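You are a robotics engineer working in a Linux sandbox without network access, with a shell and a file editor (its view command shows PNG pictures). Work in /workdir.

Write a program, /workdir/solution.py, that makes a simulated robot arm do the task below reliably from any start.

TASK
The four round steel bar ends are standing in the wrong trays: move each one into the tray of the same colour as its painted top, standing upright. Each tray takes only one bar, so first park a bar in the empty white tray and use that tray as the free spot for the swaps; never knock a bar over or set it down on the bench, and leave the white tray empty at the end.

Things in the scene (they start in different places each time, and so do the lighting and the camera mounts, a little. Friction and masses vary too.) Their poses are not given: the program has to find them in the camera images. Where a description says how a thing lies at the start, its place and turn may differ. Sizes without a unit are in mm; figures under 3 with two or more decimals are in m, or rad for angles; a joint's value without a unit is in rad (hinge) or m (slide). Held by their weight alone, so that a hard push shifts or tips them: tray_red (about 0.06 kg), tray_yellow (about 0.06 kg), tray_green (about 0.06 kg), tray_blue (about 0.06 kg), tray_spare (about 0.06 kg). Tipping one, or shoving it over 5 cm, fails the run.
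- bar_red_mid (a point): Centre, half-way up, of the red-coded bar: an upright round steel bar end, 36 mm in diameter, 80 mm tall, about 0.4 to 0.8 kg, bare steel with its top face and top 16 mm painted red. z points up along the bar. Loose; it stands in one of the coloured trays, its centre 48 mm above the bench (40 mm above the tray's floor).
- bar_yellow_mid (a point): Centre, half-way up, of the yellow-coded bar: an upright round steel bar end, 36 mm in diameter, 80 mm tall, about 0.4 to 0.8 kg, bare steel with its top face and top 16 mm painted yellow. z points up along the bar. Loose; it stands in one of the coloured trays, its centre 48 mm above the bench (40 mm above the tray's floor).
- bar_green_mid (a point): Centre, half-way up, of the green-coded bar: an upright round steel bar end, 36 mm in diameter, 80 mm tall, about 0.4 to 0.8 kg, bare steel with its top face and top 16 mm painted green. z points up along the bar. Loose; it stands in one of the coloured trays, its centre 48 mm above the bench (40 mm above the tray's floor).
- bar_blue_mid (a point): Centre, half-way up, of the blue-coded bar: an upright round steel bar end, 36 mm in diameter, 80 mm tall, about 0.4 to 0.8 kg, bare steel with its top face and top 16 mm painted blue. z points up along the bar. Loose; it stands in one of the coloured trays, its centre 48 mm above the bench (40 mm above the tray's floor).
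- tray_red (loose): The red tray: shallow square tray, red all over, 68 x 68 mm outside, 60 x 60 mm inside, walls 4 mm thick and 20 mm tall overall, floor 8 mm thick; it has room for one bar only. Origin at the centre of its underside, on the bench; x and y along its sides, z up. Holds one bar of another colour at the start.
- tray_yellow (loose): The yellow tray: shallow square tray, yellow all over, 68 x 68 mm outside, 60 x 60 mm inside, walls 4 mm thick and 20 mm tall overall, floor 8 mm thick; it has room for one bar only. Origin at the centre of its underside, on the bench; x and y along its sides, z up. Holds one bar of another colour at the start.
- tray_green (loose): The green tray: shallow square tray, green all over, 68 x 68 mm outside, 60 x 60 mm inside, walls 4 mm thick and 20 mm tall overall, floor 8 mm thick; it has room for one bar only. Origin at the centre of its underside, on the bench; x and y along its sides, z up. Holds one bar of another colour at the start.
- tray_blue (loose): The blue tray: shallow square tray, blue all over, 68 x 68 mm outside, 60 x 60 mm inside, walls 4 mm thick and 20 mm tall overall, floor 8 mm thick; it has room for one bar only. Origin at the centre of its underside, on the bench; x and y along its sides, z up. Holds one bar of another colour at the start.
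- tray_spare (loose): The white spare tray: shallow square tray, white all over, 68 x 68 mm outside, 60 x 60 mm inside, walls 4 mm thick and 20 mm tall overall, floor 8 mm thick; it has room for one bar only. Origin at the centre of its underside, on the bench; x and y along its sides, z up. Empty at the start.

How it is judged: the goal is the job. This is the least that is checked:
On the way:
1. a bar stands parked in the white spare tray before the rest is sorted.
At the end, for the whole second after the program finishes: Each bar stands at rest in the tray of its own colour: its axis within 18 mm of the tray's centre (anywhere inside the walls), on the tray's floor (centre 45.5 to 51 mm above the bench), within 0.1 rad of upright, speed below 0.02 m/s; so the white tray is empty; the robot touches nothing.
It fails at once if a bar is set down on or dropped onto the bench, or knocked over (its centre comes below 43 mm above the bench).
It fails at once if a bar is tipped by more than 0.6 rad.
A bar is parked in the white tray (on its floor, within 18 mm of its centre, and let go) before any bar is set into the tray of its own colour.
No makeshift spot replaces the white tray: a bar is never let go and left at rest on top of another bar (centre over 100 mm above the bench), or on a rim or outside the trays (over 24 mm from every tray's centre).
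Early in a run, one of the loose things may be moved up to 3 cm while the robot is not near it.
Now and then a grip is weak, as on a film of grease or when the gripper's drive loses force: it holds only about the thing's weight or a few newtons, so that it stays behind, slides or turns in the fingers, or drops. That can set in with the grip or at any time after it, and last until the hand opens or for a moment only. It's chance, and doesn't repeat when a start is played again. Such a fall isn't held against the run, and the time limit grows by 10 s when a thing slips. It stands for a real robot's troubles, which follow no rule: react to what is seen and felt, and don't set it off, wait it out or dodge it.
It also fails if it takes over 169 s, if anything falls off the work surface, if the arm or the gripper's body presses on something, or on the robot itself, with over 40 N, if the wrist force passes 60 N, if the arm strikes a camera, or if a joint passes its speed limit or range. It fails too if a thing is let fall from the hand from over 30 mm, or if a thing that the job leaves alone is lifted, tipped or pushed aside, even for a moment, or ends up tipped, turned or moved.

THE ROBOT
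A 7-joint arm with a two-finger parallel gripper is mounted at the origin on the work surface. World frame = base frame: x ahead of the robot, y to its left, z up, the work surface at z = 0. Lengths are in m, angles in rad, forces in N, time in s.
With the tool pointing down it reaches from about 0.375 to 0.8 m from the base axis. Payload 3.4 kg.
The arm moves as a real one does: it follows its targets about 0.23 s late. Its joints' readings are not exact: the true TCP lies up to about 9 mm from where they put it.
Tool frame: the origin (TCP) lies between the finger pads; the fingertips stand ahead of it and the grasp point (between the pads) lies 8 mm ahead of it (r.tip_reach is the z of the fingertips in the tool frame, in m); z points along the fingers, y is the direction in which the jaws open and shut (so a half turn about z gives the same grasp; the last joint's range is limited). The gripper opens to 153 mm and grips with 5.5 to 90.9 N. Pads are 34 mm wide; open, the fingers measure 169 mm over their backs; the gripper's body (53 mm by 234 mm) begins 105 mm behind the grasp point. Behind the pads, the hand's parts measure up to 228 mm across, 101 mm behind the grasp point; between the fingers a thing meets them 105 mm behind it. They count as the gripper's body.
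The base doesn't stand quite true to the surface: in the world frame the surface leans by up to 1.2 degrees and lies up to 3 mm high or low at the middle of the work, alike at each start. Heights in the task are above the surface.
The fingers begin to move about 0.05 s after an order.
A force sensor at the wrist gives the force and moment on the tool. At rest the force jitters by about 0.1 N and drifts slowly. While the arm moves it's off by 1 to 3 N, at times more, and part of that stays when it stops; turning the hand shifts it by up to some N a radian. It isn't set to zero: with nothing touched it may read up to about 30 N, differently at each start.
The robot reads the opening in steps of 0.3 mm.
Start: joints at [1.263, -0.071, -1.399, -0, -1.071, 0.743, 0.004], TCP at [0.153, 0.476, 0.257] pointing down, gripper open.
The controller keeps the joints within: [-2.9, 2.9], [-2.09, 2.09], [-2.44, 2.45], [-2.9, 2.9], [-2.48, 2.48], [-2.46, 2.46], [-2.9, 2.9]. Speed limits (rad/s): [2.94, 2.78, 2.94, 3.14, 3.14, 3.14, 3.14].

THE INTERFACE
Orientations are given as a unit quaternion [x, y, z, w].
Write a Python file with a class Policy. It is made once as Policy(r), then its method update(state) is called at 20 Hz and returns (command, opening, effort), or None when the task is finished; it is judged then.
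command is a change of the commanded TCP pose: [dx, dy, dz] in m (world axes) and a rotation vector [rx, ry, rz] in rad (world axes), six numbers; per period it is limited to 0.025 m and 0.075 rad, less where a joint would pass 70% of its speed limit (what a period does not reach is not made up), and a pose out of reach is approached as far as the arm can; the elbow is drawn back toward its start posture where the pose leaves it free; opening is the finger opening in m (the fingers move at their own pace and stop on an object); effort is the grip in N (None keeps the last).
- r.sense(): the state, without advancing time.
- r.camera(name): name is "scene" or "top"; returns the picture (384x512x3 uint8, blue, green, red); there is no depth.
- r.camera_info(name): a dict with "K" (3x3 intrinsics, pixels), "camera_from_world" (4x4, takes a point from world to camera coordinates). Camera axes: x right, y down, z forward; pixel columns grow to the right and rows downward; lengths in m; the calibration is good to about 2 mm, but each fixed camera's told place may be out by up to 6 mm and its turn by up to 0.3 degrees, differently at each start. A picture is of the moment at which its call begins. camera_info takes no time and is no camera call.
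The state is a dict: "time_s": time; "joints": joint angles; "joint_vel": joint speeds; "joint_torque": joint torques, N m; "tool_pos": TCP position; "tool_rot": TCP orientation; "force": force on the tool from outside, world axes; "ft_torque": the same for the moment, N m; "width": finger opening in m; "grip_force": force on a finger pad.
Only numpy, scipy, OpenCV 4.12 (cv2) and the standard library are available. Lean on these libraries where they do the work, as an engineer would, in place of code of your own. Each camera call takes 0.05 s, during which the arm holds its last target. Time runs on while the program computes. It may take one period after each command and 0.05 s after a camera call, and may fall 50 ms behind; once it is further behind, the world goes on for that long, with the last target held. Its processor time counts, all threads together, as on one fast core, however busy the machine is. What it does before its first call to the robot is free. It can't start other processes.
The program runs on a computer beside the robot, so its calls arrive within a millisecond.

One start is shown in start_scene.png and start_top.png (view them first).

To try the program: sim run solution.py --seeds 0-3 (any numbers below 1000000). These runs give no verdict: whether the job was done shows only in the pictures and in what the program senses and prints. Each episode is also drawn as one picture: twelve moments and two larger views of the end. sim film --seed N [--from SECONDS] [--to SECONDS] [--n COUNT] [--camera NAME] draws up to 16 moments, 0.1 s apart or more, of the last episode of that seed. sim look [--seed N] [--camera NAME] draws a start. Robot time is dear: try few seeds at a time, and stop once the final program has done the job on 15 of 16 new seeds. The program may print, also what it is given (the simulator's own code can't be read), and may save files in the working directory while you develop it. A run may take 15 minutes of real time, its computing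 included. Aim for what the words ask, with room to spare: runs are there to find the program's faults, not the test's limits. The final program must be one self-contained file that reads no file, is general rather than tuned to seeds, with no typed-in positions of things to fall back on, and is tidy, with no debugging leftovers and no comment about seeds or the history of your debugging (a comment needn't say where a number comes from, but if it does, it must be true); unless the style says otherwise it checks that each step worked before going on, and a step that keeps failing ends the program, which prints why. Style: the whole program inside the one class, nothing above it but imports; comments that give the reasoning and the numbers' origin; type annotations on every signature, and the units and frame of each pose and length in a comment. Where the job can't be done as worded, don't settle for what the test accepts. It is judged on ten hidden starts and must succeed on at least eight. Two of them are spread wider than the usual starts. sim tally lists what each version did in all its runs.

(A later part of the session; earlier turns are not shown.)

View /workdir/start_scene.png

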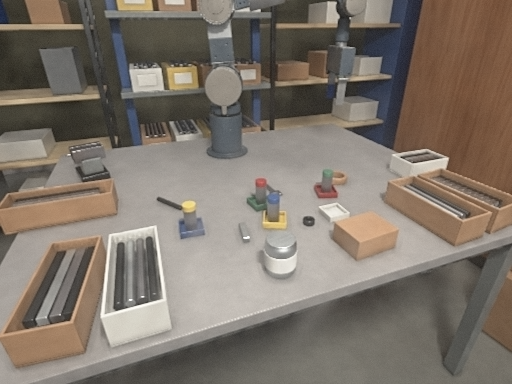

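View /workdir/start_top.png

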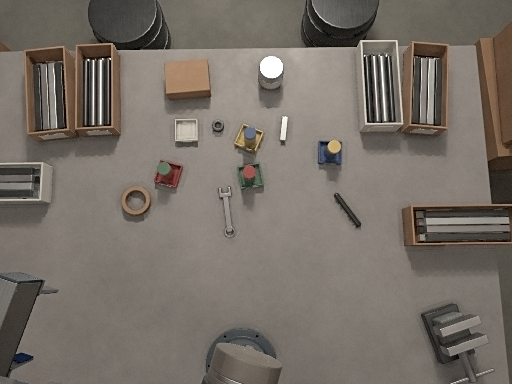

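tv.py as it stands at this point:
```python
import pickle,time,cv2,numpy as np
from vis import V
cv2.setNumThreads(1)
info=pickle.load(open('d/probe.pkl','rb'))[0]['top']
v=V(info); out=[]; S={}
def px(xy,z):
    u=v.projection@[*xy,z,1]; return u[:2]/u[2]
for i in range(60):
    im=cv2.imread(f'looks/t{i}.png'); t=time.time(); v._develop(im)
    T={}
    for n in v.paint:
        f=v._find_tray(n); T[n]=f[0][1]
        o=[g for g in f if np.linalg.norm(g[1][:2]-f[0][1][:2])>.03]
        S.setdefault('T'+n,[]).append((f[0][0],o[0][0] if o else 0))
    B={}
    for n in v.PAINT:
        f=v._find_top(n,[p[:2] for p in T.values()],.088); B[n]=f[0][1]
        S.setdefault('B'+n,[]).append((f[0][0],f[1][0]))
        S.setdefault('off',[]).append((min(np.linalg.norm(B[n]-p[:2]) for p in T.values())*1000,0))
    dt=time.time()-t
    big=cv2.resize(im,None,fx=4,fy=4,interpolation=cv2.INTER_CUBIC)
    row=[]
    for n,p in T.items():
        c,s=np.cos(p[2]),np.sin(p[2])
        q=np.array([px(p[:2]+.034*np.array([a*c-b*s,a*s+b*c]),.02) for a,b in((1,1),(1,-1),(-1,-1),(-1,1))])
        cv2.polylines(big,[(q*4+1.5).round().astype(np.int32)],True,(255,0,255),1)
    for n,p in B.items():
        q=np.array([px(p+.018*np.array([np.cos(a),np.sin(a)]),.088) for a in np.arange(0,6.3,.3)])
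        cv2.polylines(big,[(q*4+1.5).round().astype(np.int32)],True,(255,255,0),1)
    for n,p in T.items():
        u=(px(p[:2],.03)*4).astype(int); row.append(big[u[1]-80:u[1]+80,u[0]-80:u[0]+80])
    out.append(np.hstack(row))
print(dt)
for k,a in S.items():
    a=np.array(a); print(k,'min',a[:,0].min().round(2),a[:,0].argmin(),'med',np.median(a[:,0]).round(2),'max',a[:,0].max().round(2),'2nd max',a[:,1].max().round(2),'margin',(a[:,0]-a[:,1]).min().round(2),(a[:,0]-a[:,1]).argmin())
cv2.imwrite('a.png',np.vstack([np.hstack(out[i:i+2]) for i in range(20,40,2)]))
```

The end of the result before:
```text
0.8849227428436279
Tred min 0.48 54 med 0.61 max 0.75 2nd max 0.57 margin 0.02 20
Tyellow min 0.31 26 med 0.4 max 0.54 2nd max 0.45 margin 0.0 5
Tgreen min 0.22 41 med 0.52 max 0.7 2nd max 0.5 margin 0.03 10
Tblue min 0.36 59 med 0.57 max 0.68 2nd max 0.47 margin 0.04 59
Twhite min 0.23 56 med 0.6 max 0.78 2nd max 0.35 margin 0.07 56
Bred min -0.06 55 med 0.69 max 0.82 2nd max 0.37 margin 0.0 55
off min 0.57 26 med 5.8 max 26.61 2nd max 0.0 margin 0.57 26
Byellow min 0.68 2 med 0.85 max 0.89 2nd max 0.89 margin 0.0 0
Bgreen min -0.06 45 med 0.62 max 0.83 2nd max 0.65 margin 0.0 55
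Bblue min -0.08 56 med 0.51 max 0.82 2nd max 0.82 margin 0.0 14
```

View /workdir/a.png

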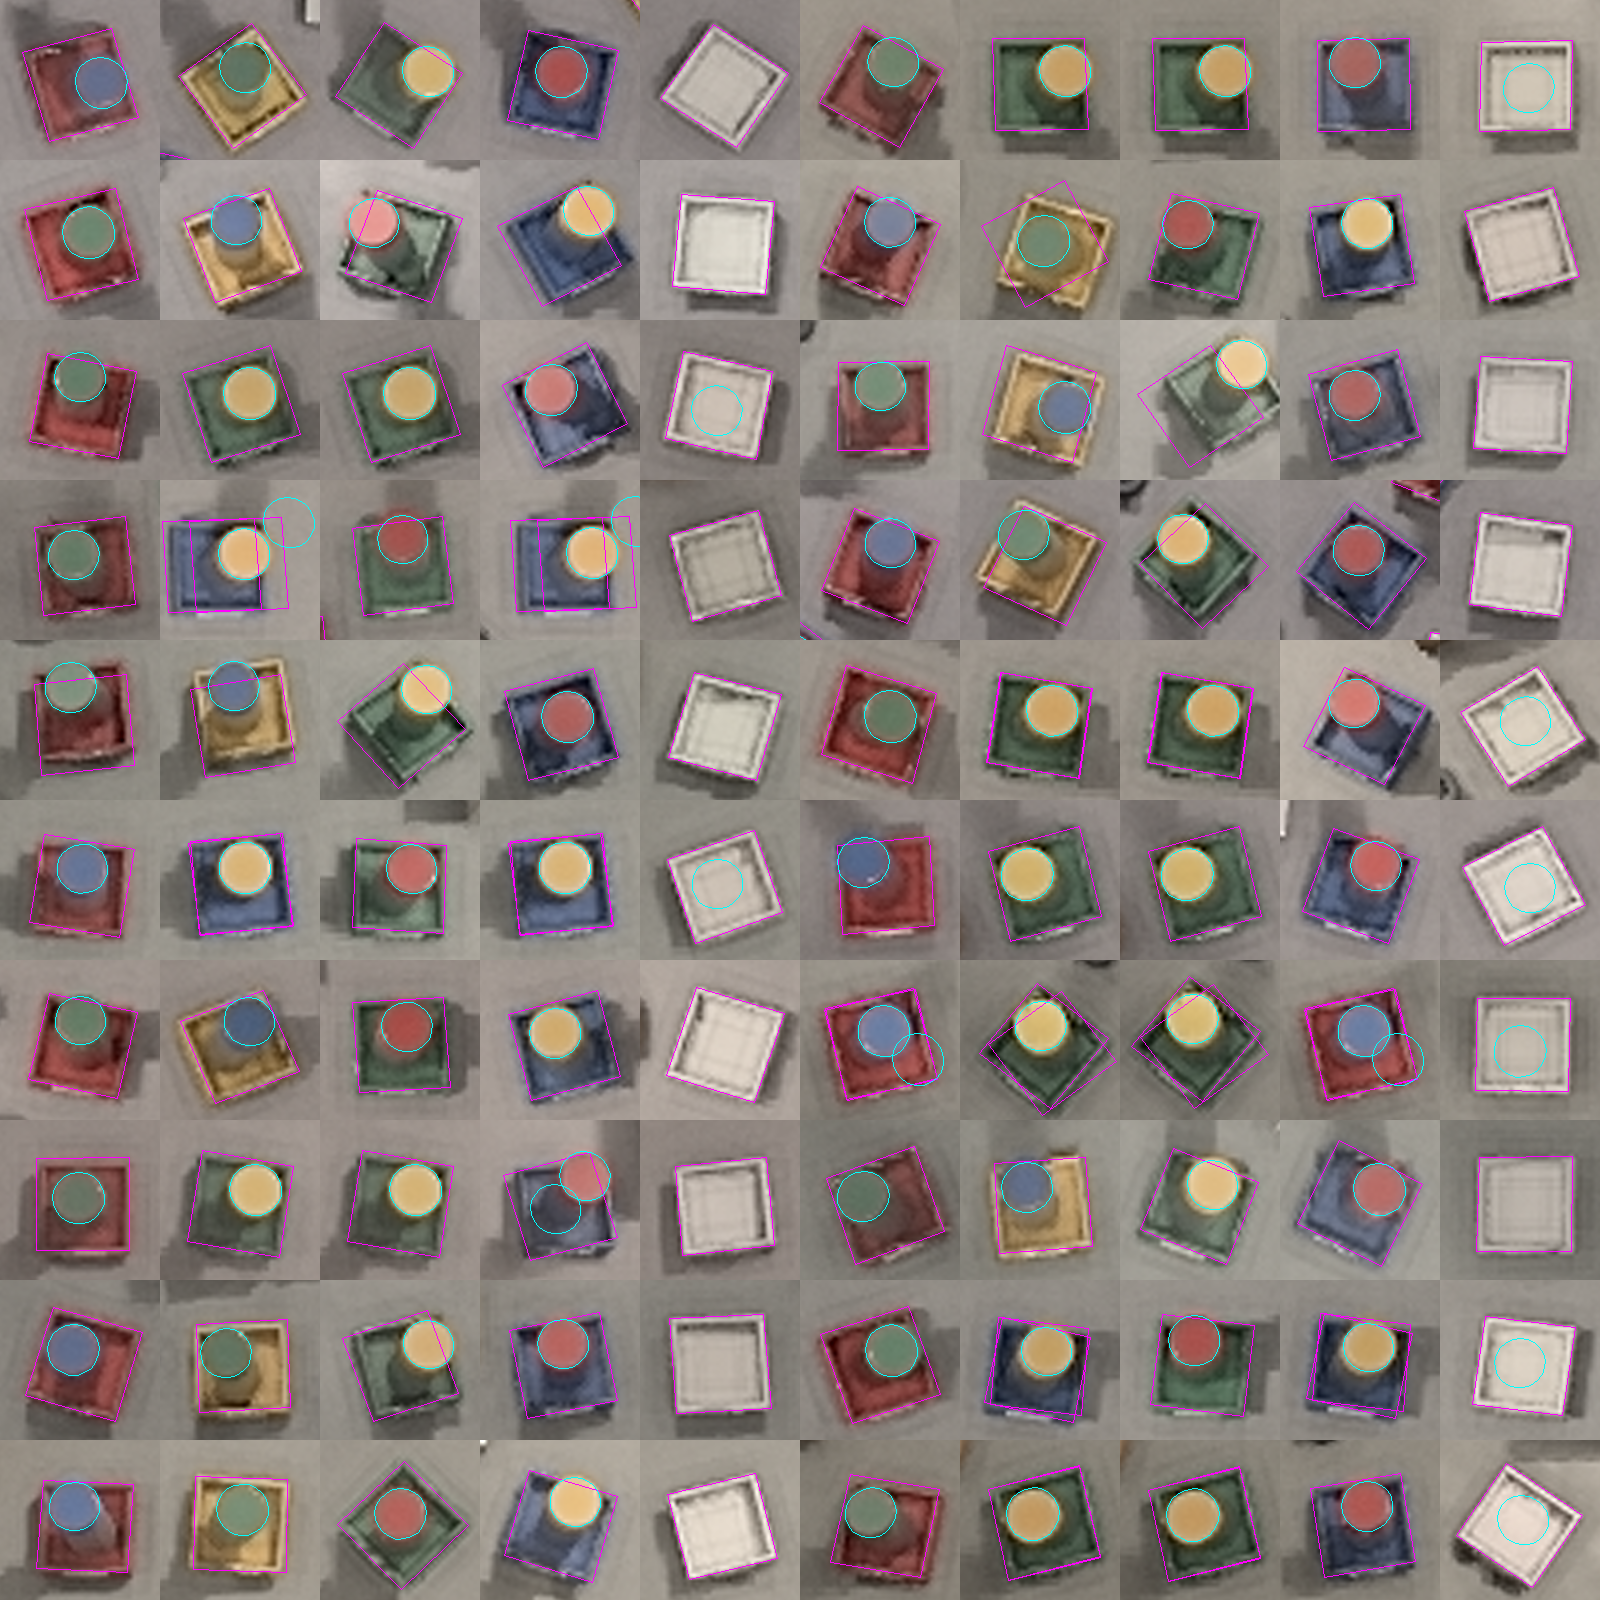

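```bash
cd /workdir; cat > vis.py <<'E'
import cv2, numpy as np
class V:
    PAINT = {"red": (0.0, 26.0, 0.25), "yellow": (47.0, 19.0, 0.25), "green": (135.0, 55.0, 0.10), "blue": (225.0, 40.0, 0.18)}
    def __init__(self, info):
        self.projection = info["K"] @ info["camera_from_world"][:3]
        self.eye = np.linalg.inv(info["camera_from_world"])[:3, 3]
        self.grid = np.stack(np.meshgrid(np.arange(0.15, 0.88, 0.002), np.arange(-0.55, 0.55, 0.002), indexing="ij"), -1)
        reach = np.linalg.norm(self.grid, axis=-1)
        self.area = (reach > 0.33) & (reach < 0.83) & (self.grid[...,0]>0.25)
    def _pixels(self, xy, z):
        p = self.projection
        uvw = xy @ p[:, :2].T + (p[:, 2] * z + p[:, 3])
        return (uvw[..., :2] / uvw[..., 2:]).astype(np.float32)
    def _sample(self, image, xy, z):
        return cv2.remap(image, self._pixels(xy, z), None, cv2.INTER_LINEAR)
    @staticmethod
    def _spokes(count):
        angle = np.arange(count) * 2 * np.pi / count
        return np.stack([np.cos(angle), np.sin(angle)], -1)
    def _develop(self, raw):
        image = raw.astype(np.float32)
        bench = np.median(self._sample(image, self.grid[::4, ::4], 0.0)[self.area[::4, ::4]], axis=0)
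        self.image = (image / bench).astype(np.float32)
        hue, sat, _ = cv2.split(cv2.cvtColor(self.image, cv2.COLOR_BGR2HSV))
        self.paint = {}
        for name, (h, dh, s) in self.PAINT.items():
            off = np.abs((hue - h + 180) % 360 - 180)
            self.paint[name] = np.clip(2 - 2 * off / dh, 0, 1) * np.clip((sat - 0.02) / s, 0, 1)
        self.light = np.log(cv2.cvtColor(self.image, cv2.COLOR_BGR2GRAY) + 0.05)
        self.pale = np.log(self.image.min(axis=2) + 0.05)
        around = cv2.medianBlur(raw.min(axis=2), 61).astype(np.float32)
        self.paint["white"] = np.clip((raw.min(axis=2) / (around + 1) - 1) / 0.15, 0, 1) * np.clip(2 - sat / 0.12, 0, 1)
        self.visible = np.ones(raw.shape[:2], np.float32)
    def _hide(self, xy):
        circle = xy + self._spokes(16) * 0.021
        outline = np.vstack([self._pixels(circle, 0.088), self._pixels(circle, 0.02)])
        cv2.fillConvexPoly(self.visible, cv2.convexHull(outline.round().astype(np.int32)), 0.0)
    @staticmethod
    def _lattice(centre, spans, steps):
        axes = [c + np.arange(-n, n + 1) * s for c, n, s in zip(centre, spans, steps)]
        return np.stack(np.meshgrid(*axes), -1).reshape(-1, len(axes))
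    def _tray_score(self, name, poses, sharp):
        angle = poses[:, 2:] + np.arange(4) * np.pi / 2
        normal = np.stack([np.cos(angle), np.sin(angle)], -1)[:, :, None]
        square = (normal + normal[..., ::-1] * [-1, 1] * np.linspace(-0.85, 0.85, 8)[:, None]).reshape(len(poses), -1, 2)
        def ring(image, half, z=0.02):
            return self._sample(image, poses[:, None, :2] + square * half, z)
        seen = ring(self.visible, 0.03)
        score = ring(self.paint[name], 0.028, 0.014) - ring(self.paint[name], 0.041, 0.014)
        if sharp:
            rim = ring(self.light, 0.032)
            score = score + np.tanh((rim - ring(self.light, 0.0275)) / 0.2) * 0.5
            if name == "white":
                score += np.tanh((rim - ring(self.light, 0.0365)) / 0.3)
            else:
                score += np.tanh((ring(self.pale, 0.0365) - ring(self.pale, 0.032)) / 0.3) * 0.5
        return (score * seen).sum(-1) / np.maximum(seen.sum(-1), 20)
    def _find_tray(self, name):
        plan = self._sample(self.paint[name] * self.visible, self.grid, 0.014)
        blob = cv2.blur(plan, (35, 35)) - cv2.blur(plan, (55, 55))
        peak = (blob == cv2.dilate(blob, np.ones((21, 21), np.uint8))) & self.area
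        fits = []
        for xy in self.grid[peak][np.argsort(-blob[peak])[:4]]:
            poses = self._lattice([*xy, 0], (5, 5, 4), (0.003, 0.003, np.pi / 18))
            score = self._tray_score(name, poses, False)
            pose = poses[score.argmax()]
            for spans, steps in (((3,3,3),(0.0015, 0.0015, 0.06)), ((2,2,2),(0.0005, 0.0005, 0.02))):
                poses = self._lattice(pose, spans, steps)
                fine = self._tray_score(name, poses, True)
                pose = poses[fine.argmax()]
            middle = self._lattice(pose[:2], (3,3), (.007,.007))[None]
            seen = self._sample(self.visible, middle, .014)
            filled = ((self._sample(self.paint[name], middle, .014)*seen).sum()+1)/(seen.sum()+1)
            fits.append(((fine.max()/2 if name=="white" else score.max())*filled, pose))
        return sorted(fits, key=lambda f: -f[0])
    def _top_score(self, name, centres):
        def ring(image, radius):
            return self._sample(image, centres[:, None] + self._spokes(20) * radius, 0.088)
        face = np.concatenate([ring(self.image, 0.005), ring(self.image, 0.012)], 1)
        colour = face.mean(1, keepdims=True)
        blotch = np.linalg.norm(face - colour, axis=-1).mean(-1)
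        edge = np.linalg.norm(ring(self.image, 0.0205) - colour, axis=-1) - np.linalg.norm(ring(self.image, 0.0155) - colour, axis=-1)
        return np.tanh(edge / 0.2).mean(-1) * ring(self.paint[name], 0.007).mean(-1) - 2 * blotch
    def _find_top(self, name):
        plan = cv2.blur(self._sample(self.paint[name], self.grid, 0.088), (9, 9))
        centres = self.grid[(plan > 0.4) & self.area]
        score = self._top_score(name, centres)
        best = centres[score.argmax()]
        second = score[np.linalg.norm(centres-best,axis=1)>.02].max()
        centres = self._lattice(best, (4, 4), (0.0004, 0.0004))
        score = self._top_score(name, centres)
        return score.max(), centres[score.argmax()], second
E
python3 - <<'E'
s=open('tv.py').read()
a=s.index('    T={}'); b=s.index('    dt=')
s=s[:a]+'''    T={};B={}
    for n in v.PAINT:
        f=v._find_top(n); B[n]=f[1]; v._hide(f[1])
        S.setdefault('B'+n,[]).append((f[0],f[2]))
    for n in v.paint:
        f=v._find_tray(n); T[n]=f[0][1]
        o=[g for g in f if np.linalg.norm(g[1][:2]-f[0][1][:2])>.03]
        S.setdefault('T'+n,[]).append((f[0][0],o[0][0] if o else 0))
    for n in B: S.setdefault('off',[]).append((min(np.linalg.norm(B[n]-p[:2]) for p in T.values())*1000,0))
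'''+s[b:]
open('tv.py','w').write(s)
E
python3 tv.py
```

View /workdir/a.png

```text
0.2832455635070801
Bred min 0.62 26 med 0.81 max 0.87 2nd max 0.57 margin 0.28 18
Byellow min 0.71 39 med 0.88 max 0.92 2nd max 0.45 margin 0.46 47
Bgreen min 0.5 18 med 0.75 max 0.9 2nd max 0.56 margin 0.08 0
Bblue min 0.56 54 med 0.73 max 0.89 2nd max 0.62 margin 0.03 53
Tred min 0.74 38 med 0.85 max 0.93 2nd max 0.1 margin 0.69 29
Tyellow min 0.29 39 med 0.75 max 0.84 2nd max 0.19 margin 0.25 42
Tgreen min 0.18 41 med 0.78 max 0.93 2nd max 0.09 margin 0.17 41
Tblue min 0.54 42 med 0.8 max 0.88 2nd max 0.06 margin 0.54 42
Twhite min 0.5 29 med 0.83 max 1.04 2nd max 0.5 margin 0.24 4
off min 0.22 173 med 5.37 max 17.56 2nd max 0.0 margin 0.22 173
```

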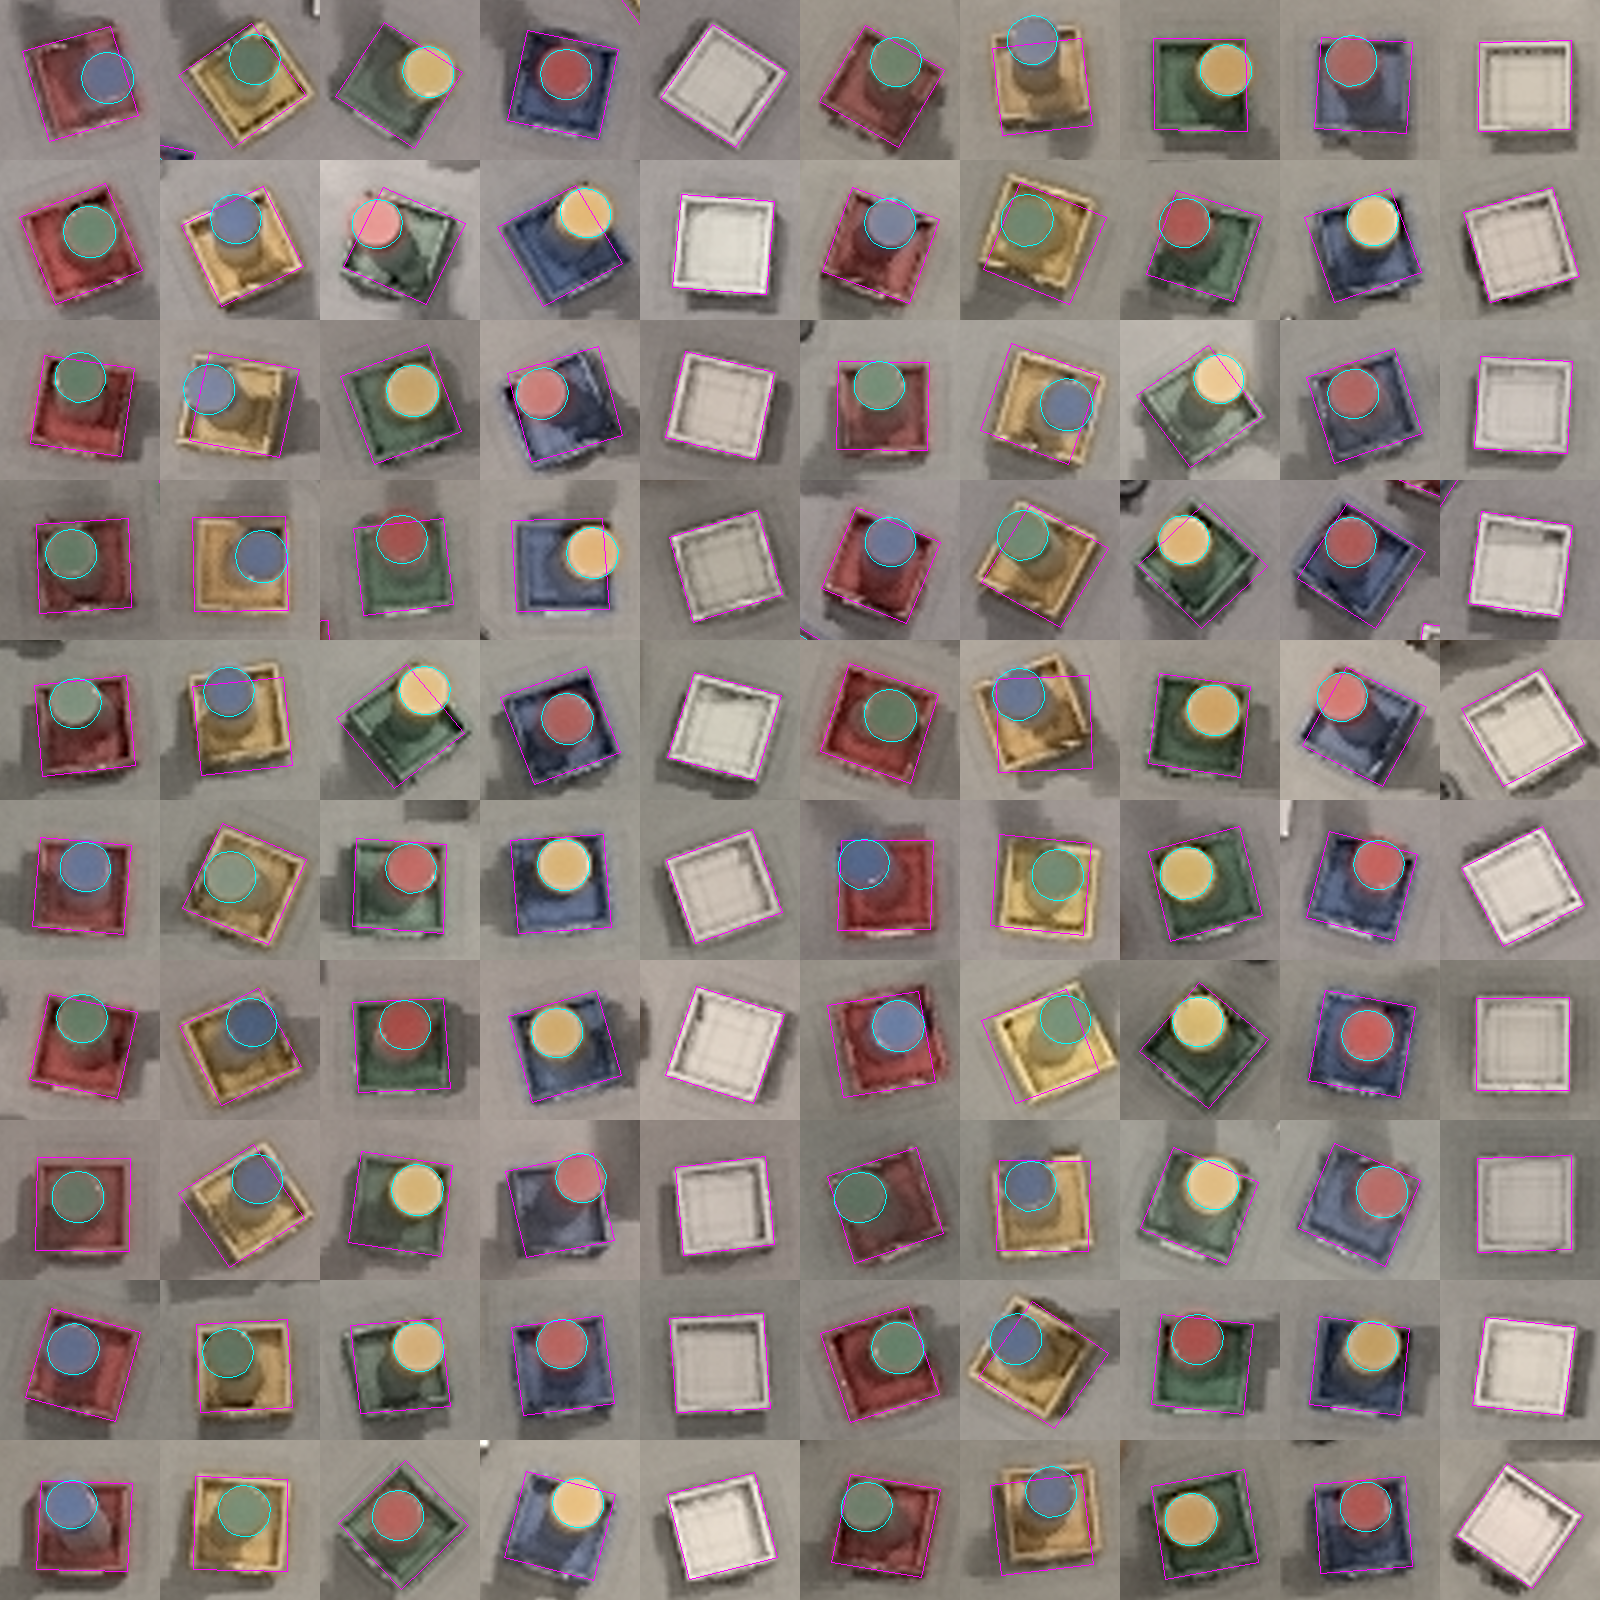

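```bash
cd /workdir; python3 - <<'E'
s=open('vis.py').read()
s=s.replace('''            if name == "white":
                score +=''','''            if name in ("white","yellow"):
                score +=''')
a=s.index('        face = np.conc'); b=s.index('    def _find_top')
s=s[:a]+'''        face = np.concatenate([ring(self.light, 0.005), ring(self.light, 0.0125)], 1)
        blotch = face.std(-1)
        colour = ring(self.image, 0.009).mean(1, keepdims=True)
        edge = np.linalg.norm(ring(self.image, 0.0205) - colour, axis=-1) - np.linalg.norm(ring(self.image, 0.0155) - colour, axis=-1)
        return np.tanh(edge / 0.15).mean(-1) * ring(self.paint[name], 0.007).mean(-1) - 4 * blotch
'''+s[b:]
open('vis.py','w').write(s)
E
python3 tv.py
```

View /workdir/a.png

```text
0.2850000858306885
Bred min 0.74 26 med 0.89 max 0.94 2nd max 0.47 margin 0.43 15
Byellow min 0.75 39 med 0.93 max 0.95 2nd max 0.34 margin 0.6 34
Bgreen min 0.55 18 med 0.83 max 0.94 2nd max 0.35 margin 0.44 15
Bblue min 0.65 4 med 0.84 max 0.94 2nd max 0.54 margin 0.29 38
Tred min 0.74 33 med 0.86 max 0.93 2nd max 0.17 margin 0.64 47
Tyellow min 0.31 39 med 0.75 max 0.84 2nd max 0.2 margin 0.3 39
Tgreen min 0.15 41 med 0.8 max 0.93 2nd max 0.09 margin 0.15 41
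Tblue min 0.55 28 med 0.8 max 0.88 2nd max 0.12 margin 0.51 28
Twhite min 0.5 29 med 0.83 max 1.04 2nd max 0.5 margin 0.24 4
off min 0.54 68 med 4.73 max 15.74 2nd max 0.0 margin 0.54 68
```

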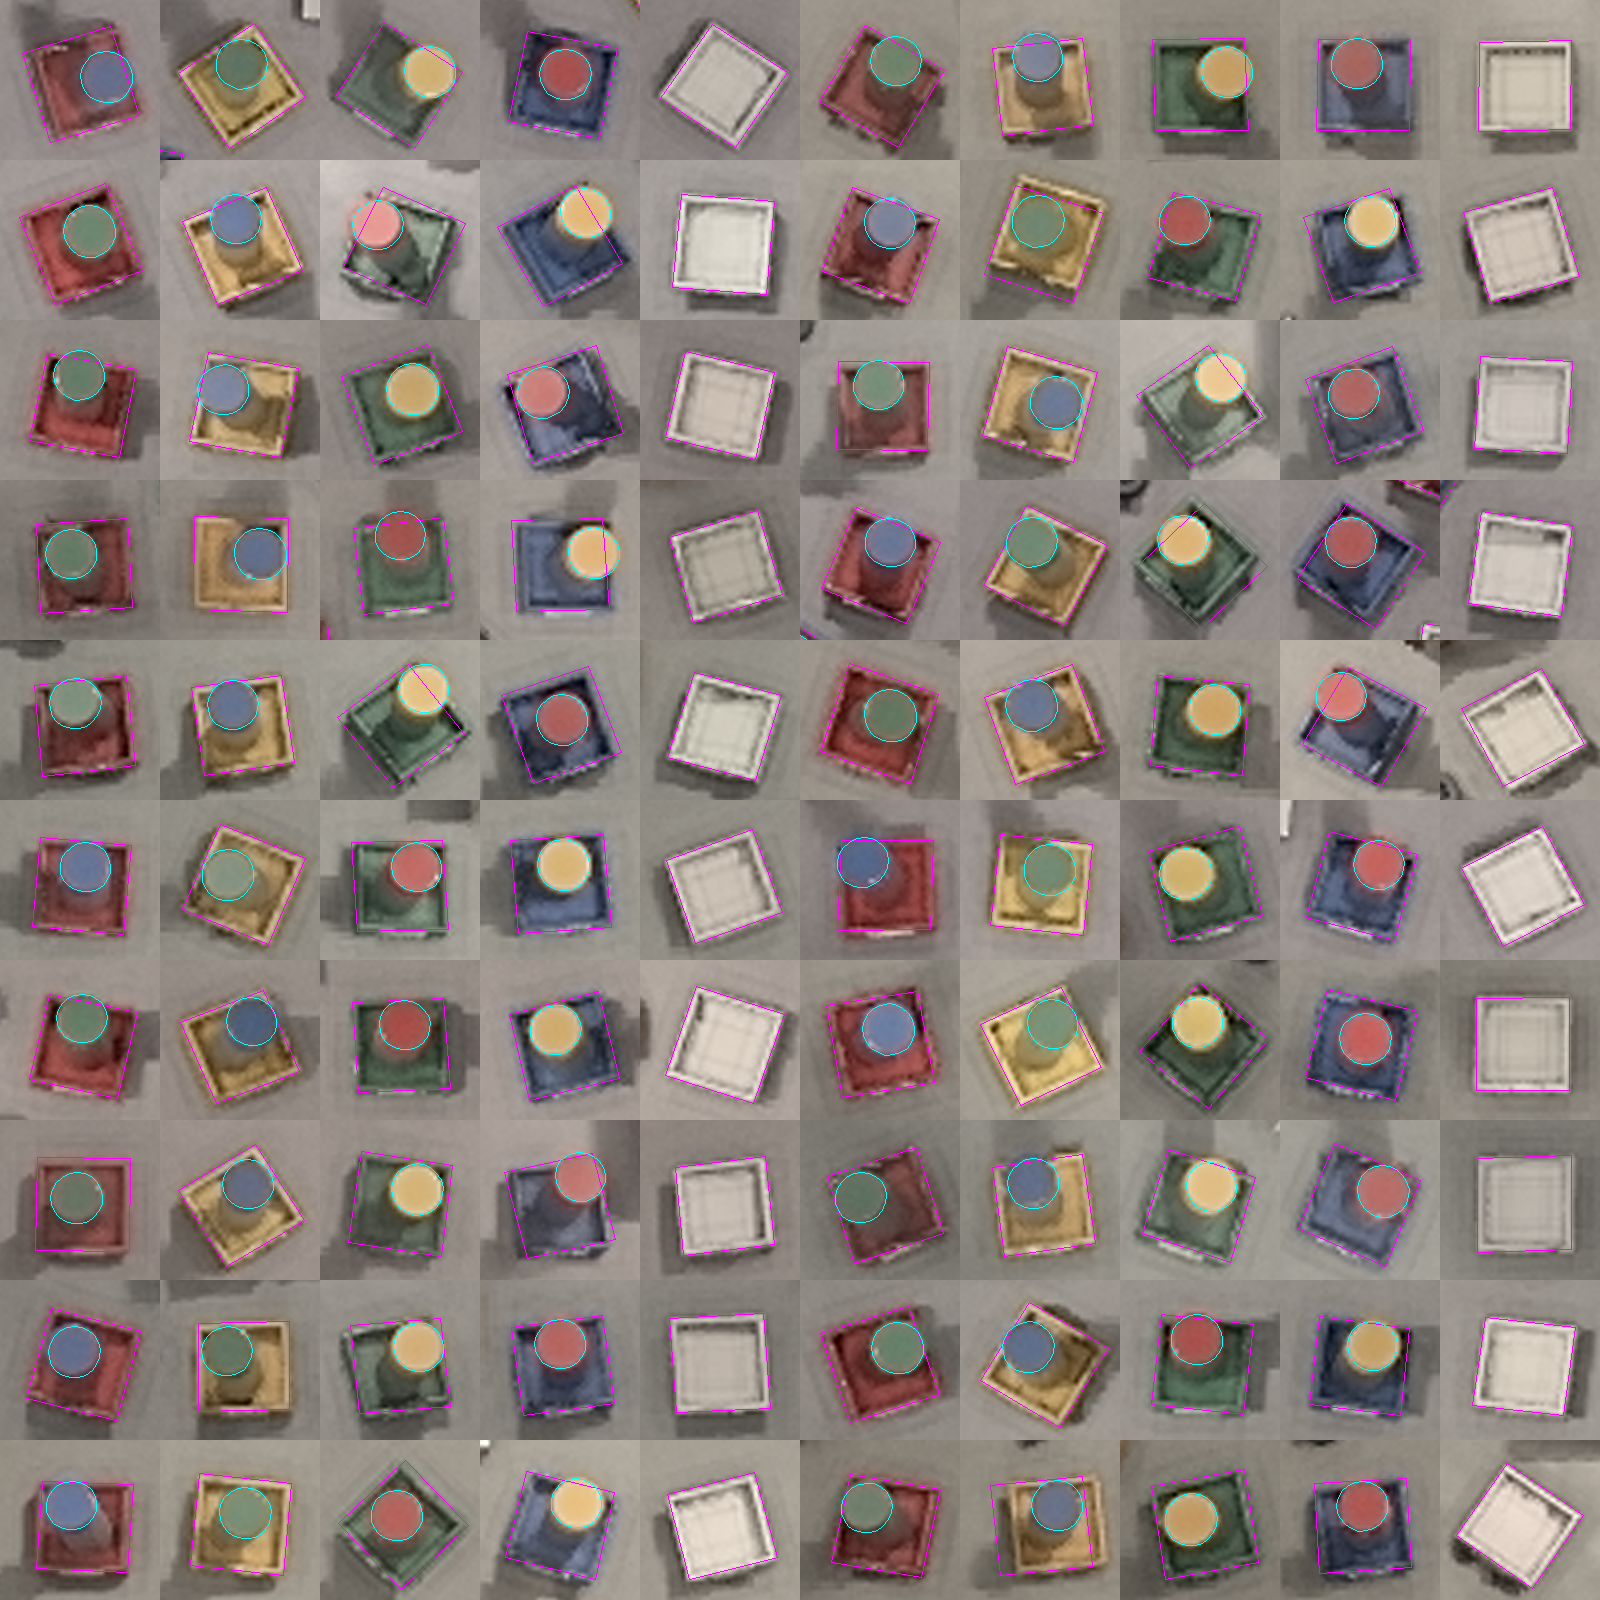

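```bash
cd /workdir; python3 -c "
import cv2,numpy as np
cv2.imwrite('a.png',np.vstack([np.hstack([cv2.resize(cv2.imread(f'looks/t{i}.png')[90:260,120:390],None,fx=3,fy=3,interpolation=cv2.INTER_CUBIC) for i in r]) for r in ((41,42),(55,59))]))"
```

View /workdir/a.png

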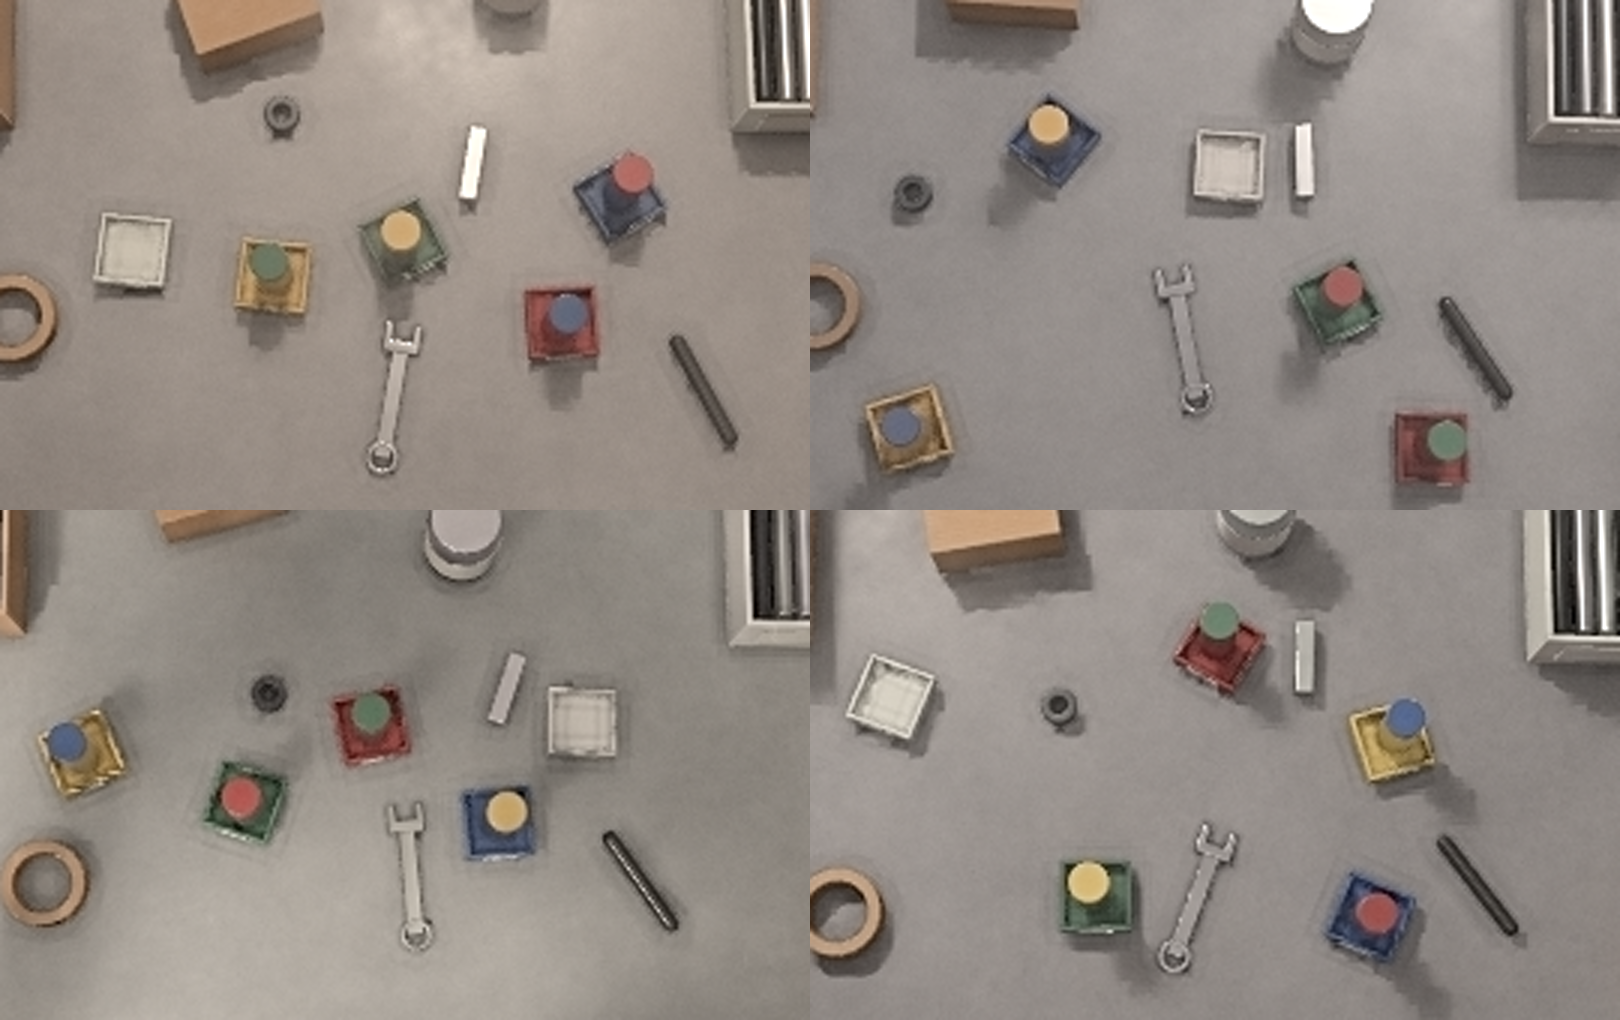

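```bash
cd /workdir; python3 - <<'E'
v=open('vis.py').read().replace('(135.0, 55.0, 0.10)','(128.0, 72.0, 0.10)')
open('vis.py','w').write(v)
body=v[v.index('    PAINT'):]
body=body.replace('def __init__(self, info):','def _setup(self, info):')
s='''import cv2, numpy as np, pickle, time
from scipy.spatial.transform import Rotation
class Policy:
'''+body+'''
    def __init__(self, r):
        cv2.setNumThreads(1)
        self.r=r; self._setup(r.camera_info("top")); self.state=r.sense()
        p=self.state["tool_pos"]; m=Rotation.from_quat(self.state["tool_rot"]).as_matrix()
        self.goal=np.array([*p,np.arctan2(m[1,0],m[0,0]),0]); self.home=self.goal.copy()
        self.opening=0.08; self.effort=20; self.steps=self._run()
        self.fit=np.zeros(6); self.cov=np.diag([.012,.015,.015]*2)**2
        self.log=[]; self.shots=[]; self.tag=''
    def update(self,state):
        self.state=state
        c=next(self.steps,None)
        self.log.append((state,self.goal.copy(),self.opening,self.tag))
        if c is None or len(self.log)%200==0:
            pickle.dump((self.r.camera_info('top'),self.r.camera_info('scene'),self.log,self.shots),open('d/run_%d.pkl'%int(self.eye[0]*1e6),'wb'))
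        if c is None: print('file',int(self.eye[0]*1e6))
        return None if c is None else (c,self.opening,self.effort)
    def _rot(self,p): return Rotation.from_euler("ZXY",[p[3],np.pi,p[4]])
    def _step(self,p):
        c=np.r_[p[:3]-self.goal[:3],(self._rot(p)*self._rot(self.goal).inv()).as_rotvec()]
        self.goal=np.array(p); return c
    def _wait(self,n):
        for _ in range(n): yield np.zeros(6)
    def _move(self,xy=None,z=None,yaw=None,speed=.45):
        a=self.goal.copy(); b=a.copy()
        if xy is not None: b[:2]=xy
        if z is not None: b[2]=z
        if yaw is not None: b[3]=yaw
        for p in (a,b): p[:2]=np.hypot(*p[:2]),np.arctan2(p[1],p[0])
        d=b-a; L=np.linalg.norm([d[0],d[1]*max(a[0],b[0]),d[2]])
        T=max(1.5*L/speed,1.5*np.hypot(d[3],d[4])/1.35,np.sqrt(6*L/1.5),.15)
        for u in np.linspace(0,1,int(T/.05)+2)[1:]:
            p=a+d*u*u*(3-2*u); p[:2]=p[0]*np.cos(p[1]),p[0]*np.sin(p[1])
            yield self._step(p)
    def _settle(self):
        yield from self._wait(9)
        e=self.goal[:3]-self.state['tool_pos']
        if np.linalg.norm(e)>.002: print('  settle err',e.round(4))
    def _force(self,n=4):
        f=[]
        for _ in range(n):
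            f.append(self.state['force']); yield np.zeros(6)
        return np.mean(f,0)
    def _rows(self,xy): return np.kron(np.eye(2),[1,xy[0]-.55,xy[1]])
    def _arm(self,xy): return xy+self._rows(xy)@self.fit
    def _learn(self,seen,felt,axis):
        h=axis@self._rows(seen); inn=axis@(felt-self._arm(seen))
        k=self.cov@h/(h@self.cov@h+.001**2); self.fit=self.fit+k*inn; self.cov=self.cov-np.outer(k,h@self.cov)
        print('  innov',round(inn*1000,1),'axis',axis.round(2))
    def _axis(self):
        y=self.goal[3]; return np.array([np.sin(y),-np.cos(y)])
    def _feel(self):
        self.tag='feel'; self.effort=5.5
        axis=self._axis(); f0=yield from self._force()
        w=self.opening
        while self.opening>.034:
            self.opening-=.0012
            yield np.zeros(6)
            f=(self.state['force']-f0)[:2]@axis
            if abs(f)>.5:
                e=-np.sign(f)*(self.state['width']-.036)/2
                self.opening=self.state['width']+.003
                return self.state['tool_pos'][:2]+axis*e
        return self.state['tool_pos'][:2].copy()
    def _look(self):
        self.tag='look'
        yield from self._move(self.home[:2],self.home[2],self.home[3])
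        yield from self._wait(3)
        raw=self.r.camera('top'); self.shots.append((self.state['time_s'],'top',raw)); self._develop(raw)
        self.bars={};self.trays={}; sc=[]
        for n in self.PAINT:
            f=self._find_top(n); self.bars[n]=f[1]; self._hide(f[1]); sc+=[(round(float(f[0]),2),round(float(f[2]),2))]
        for n in self.paint:
            f=self._find_tray(n); self.trays[n]=f[0][1][:2]; sc+=[round(float(f[0][0]),2)]
        self.inside={n:min(self.trays,key=lambda t:np.linalg.norm(self.trays[t]-b)) for n,b in self.bars.items()}
        print('t',round(self.state['time_s'],1),{n:(t,((self.bars[n]-self.trays[t])*1000).round(1).tolist()) for n,t in self.inside.items()},sc)
        print('   ',np.round(np.array(list(self.trays.values()))*1000,1).tolist())
    def _yaw(self,xy): return np.arctan2(xy[1],xy[0])-np.pi
    def _run(self):
        cal=False; G=.065; H=.175
        for _ in range(10):
            yield from self._look()
            wrong=[n for n in self.bars if self.inside[n]!=n]
            if not wrong or self.state['time_s']>150: return
            free=[t for t in self.trays if t not in self.inside.values()][0]
            bar=free if free!='white' else min(wrong,key=lambda n:np.linalg.norm(self.bars[n]-self.trays['white']))
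            seen=self.bars[bar]; xy=self._arm(seen); yaw=self._yaw(xy)
            if not cal:
                self.opening=.08
                yield from self._move(xy,.14,yaw+.785)
                yield from self._move(z=G+.015,speed=.1)
                for k in (0,1):
                    yield from self._settle()
                    felt=yield from self._feel()
                    self._learn(seen,felt,self._axis()); self.opening=.08
                    if k==0: yield from self._move(self._arm(seen),yaw=yaw-.785)
                yield from self._move(self._arm(seen),.14)
                cal=True; continue
            self.opening=.056; self.tag='approach'
            yield from self._move(xy,.14,yaw)
            yield from self._move(z=G,speed=.12)
            yield from self._settle()
            felt=yield from self._feel()
            self._learn(seen,felt,self._axis())
            yield from self._move(felt); yield from self._wait(4)
            self.tag='grip'; self.opening=0; self.effort=60
            yield from self._wait(10)
            z0=self.state['tool_pos'][2]; f0=yield from self._force(2)
            self.tag='lift'
            yield from self._move(z=H,speed=.15)
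            self.tag='carry'
            to=self._arm(self.trays[free])
            yield from self._move(to,yaw=self._yaw(to),speed=.3)
            self.shots.append((self.state['time_s'],'scene',self.r.camera('scene')))
            self.tag='lower'
            yield from self._move(z=G+.022,speed=.15)
            yield from self._settle()
            f1=yield from self._force()
            self.tag='touch'
            while self.goal[2]>G-.015 and self.state['force'][2]-f1[2]<3.5:
                yield self._step(self.goal-[0,0,.0006,0,0])
            zt=self.state['tool_pos'][2]
            yield self._step(np.r_[self.goal[:2],zt-.0005,self.goal[3:]])
            yield from self._wait(6)
            print('  moved',bar,'d',(to-felt).round(3),'dz',round((zt-z0)*1000,1),'weight',(f1-f0).round(1),'w',self.state['width'],'F',(self.state['force']-f1).round(1))
            self.tag='release'; self.opening=.056; self.effort=20
            yield from self._wait(7)
            yield from self._move(z=.14,speed=.2)
'''
open('dev1.py','w').write(s)
E
time sim run dev1.py --seeds 0-1
```

```text
seed 0: stopped at 38.80 s: the force at the wrist passed 60 N (38.8 s, 0.74 s of it while the program computed)
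  peaks (forces smoothed over 0.04 s; joint_speed as a share of its limit): {'wrist_N': 64.6, 'joint_speed': 0.42}
  printed:
    t 0.3 {'red': ('blue', [9.6, 3.6]), 'yellow': ('green', [2.0, 1.5]), 'green': ('yellow', [3.4, -2.9]), 'blue': ('red', [5.5, 0.2])} [(0.88, 0.28), (0.94, 0.06), (0.64, 0.14), (0.87, 0.12), 0.86, 0.8, 0.87, 0.78, 0.81]
        [[638.5, -97.0], [649.0, -267.5], [502.0, -273.5], [626.0, 76.0], [573.5, 228.5]]
      innov 0.1 axis [-0.79  0.61]
      innov 2.1 axis [0.61 0.79]
    t 13.9 {'red': ('blue', [8.6, 4.5]), 'yellow': ('green', [2.0, 1.9]), 'green': ('yellow', [2.2, -2.5]), 'blue': ('red', [5.0, 0.1])} [(0.89, 0.26), (0.94, 0.05), (0.64, 0.15), (0.88, 0.08), 0.86, 0.8, 0.87, 0.78, 0.85]
        [[639.0, -96.5], [649.0, -267.5], [502.0, -273.5], [627.0, 75.5], [576.5, 210.5]]
      innov 3.4 axis [-0.13  0.99]
      settle err [-0.0009 -0.0006 -0.002 ]
      moved red d [-0.059  0.129] dz -0.9 weight [-0.2  0.5 -2.8] w 0.035244 F [-2.1 -0.4 11.1]
    t 28.9 {'red': ('blue', [-52.7, 135.6]), 'yellow': ('green', [2.0, 1.5]), 'green': ('yellow', [3.0, -2.9]), 'blue': ('red', [5.5, 0.2])} [(0.91, 0.28), (0.94, 0.06), (0.63, 0.12), (0.87, 0.47), 0.86, 0.79, 0.87, 0.72, 0.27]
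        [[638.5, -97.0], [649.0, -267.5], [502.0, -273.5], [627.5, 76.0], [714.0, -395.0]]
      innov 7.0 axis [0.38 0.93]
seed 1: stopped at 16.47 s: the force at the wrist passed 60 N (16.47 s, 0.53 s of it while the program computed)
  peaks (forces smoothed over 0.04 s; joint_speed as a share of its limit): {'wrist_N': 66.24, 'joint_speed': 0.42}
  printed:
    t 0.3 {'red': ('green', [2.7, 8.1]), 'yellow': ('blue', [1.7, -2.9]), 'green': ('yellow', [1.3, 2.1]), 'blue': ('red', [-0.6, -3.7])} [(0.81, 0.16), (0.92, 0.05), (0.78, 0.05), (0.88, 0.25), 0.84, 0.72, 0.88, 0.73, 0.92]
        [[407.0, -177.5], [577.5, -326.5], [684.5, 161.5], [481.5, 216.5], [614.0, -23.5]]
      innov 14.1 axis [-0.86  0.52]
      innov 0.4 axis [0.52 0.86]
    t 13.0 {'red': ('green', [1.9, 7.7]), 'yellow': ('blue', [1.7, -2.9]), 'green': ('yellow', [0.9, 1.7]), 'blue': ('red', [-0.6, -3.7])} [(0.83, 0.13), (0.93, 0.03), (0.78, 0.13), (0.85, 0.23), 0.85, 0.72, 0.88, 0.73, 0.95]
        [[407.0, -177.5], [577.5, -326.5], [684.5, 161.5], [481.5, 216.5], [637.0, -33.0]]
seed 0 drawn, picture: /workdir/pics/film_3_0.png
seed 1 drawn, picture: /workdir/pics/film_3_1.png
2 run

real	0m30.970s
user	0m0.020s
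sys	0m0.008s
```

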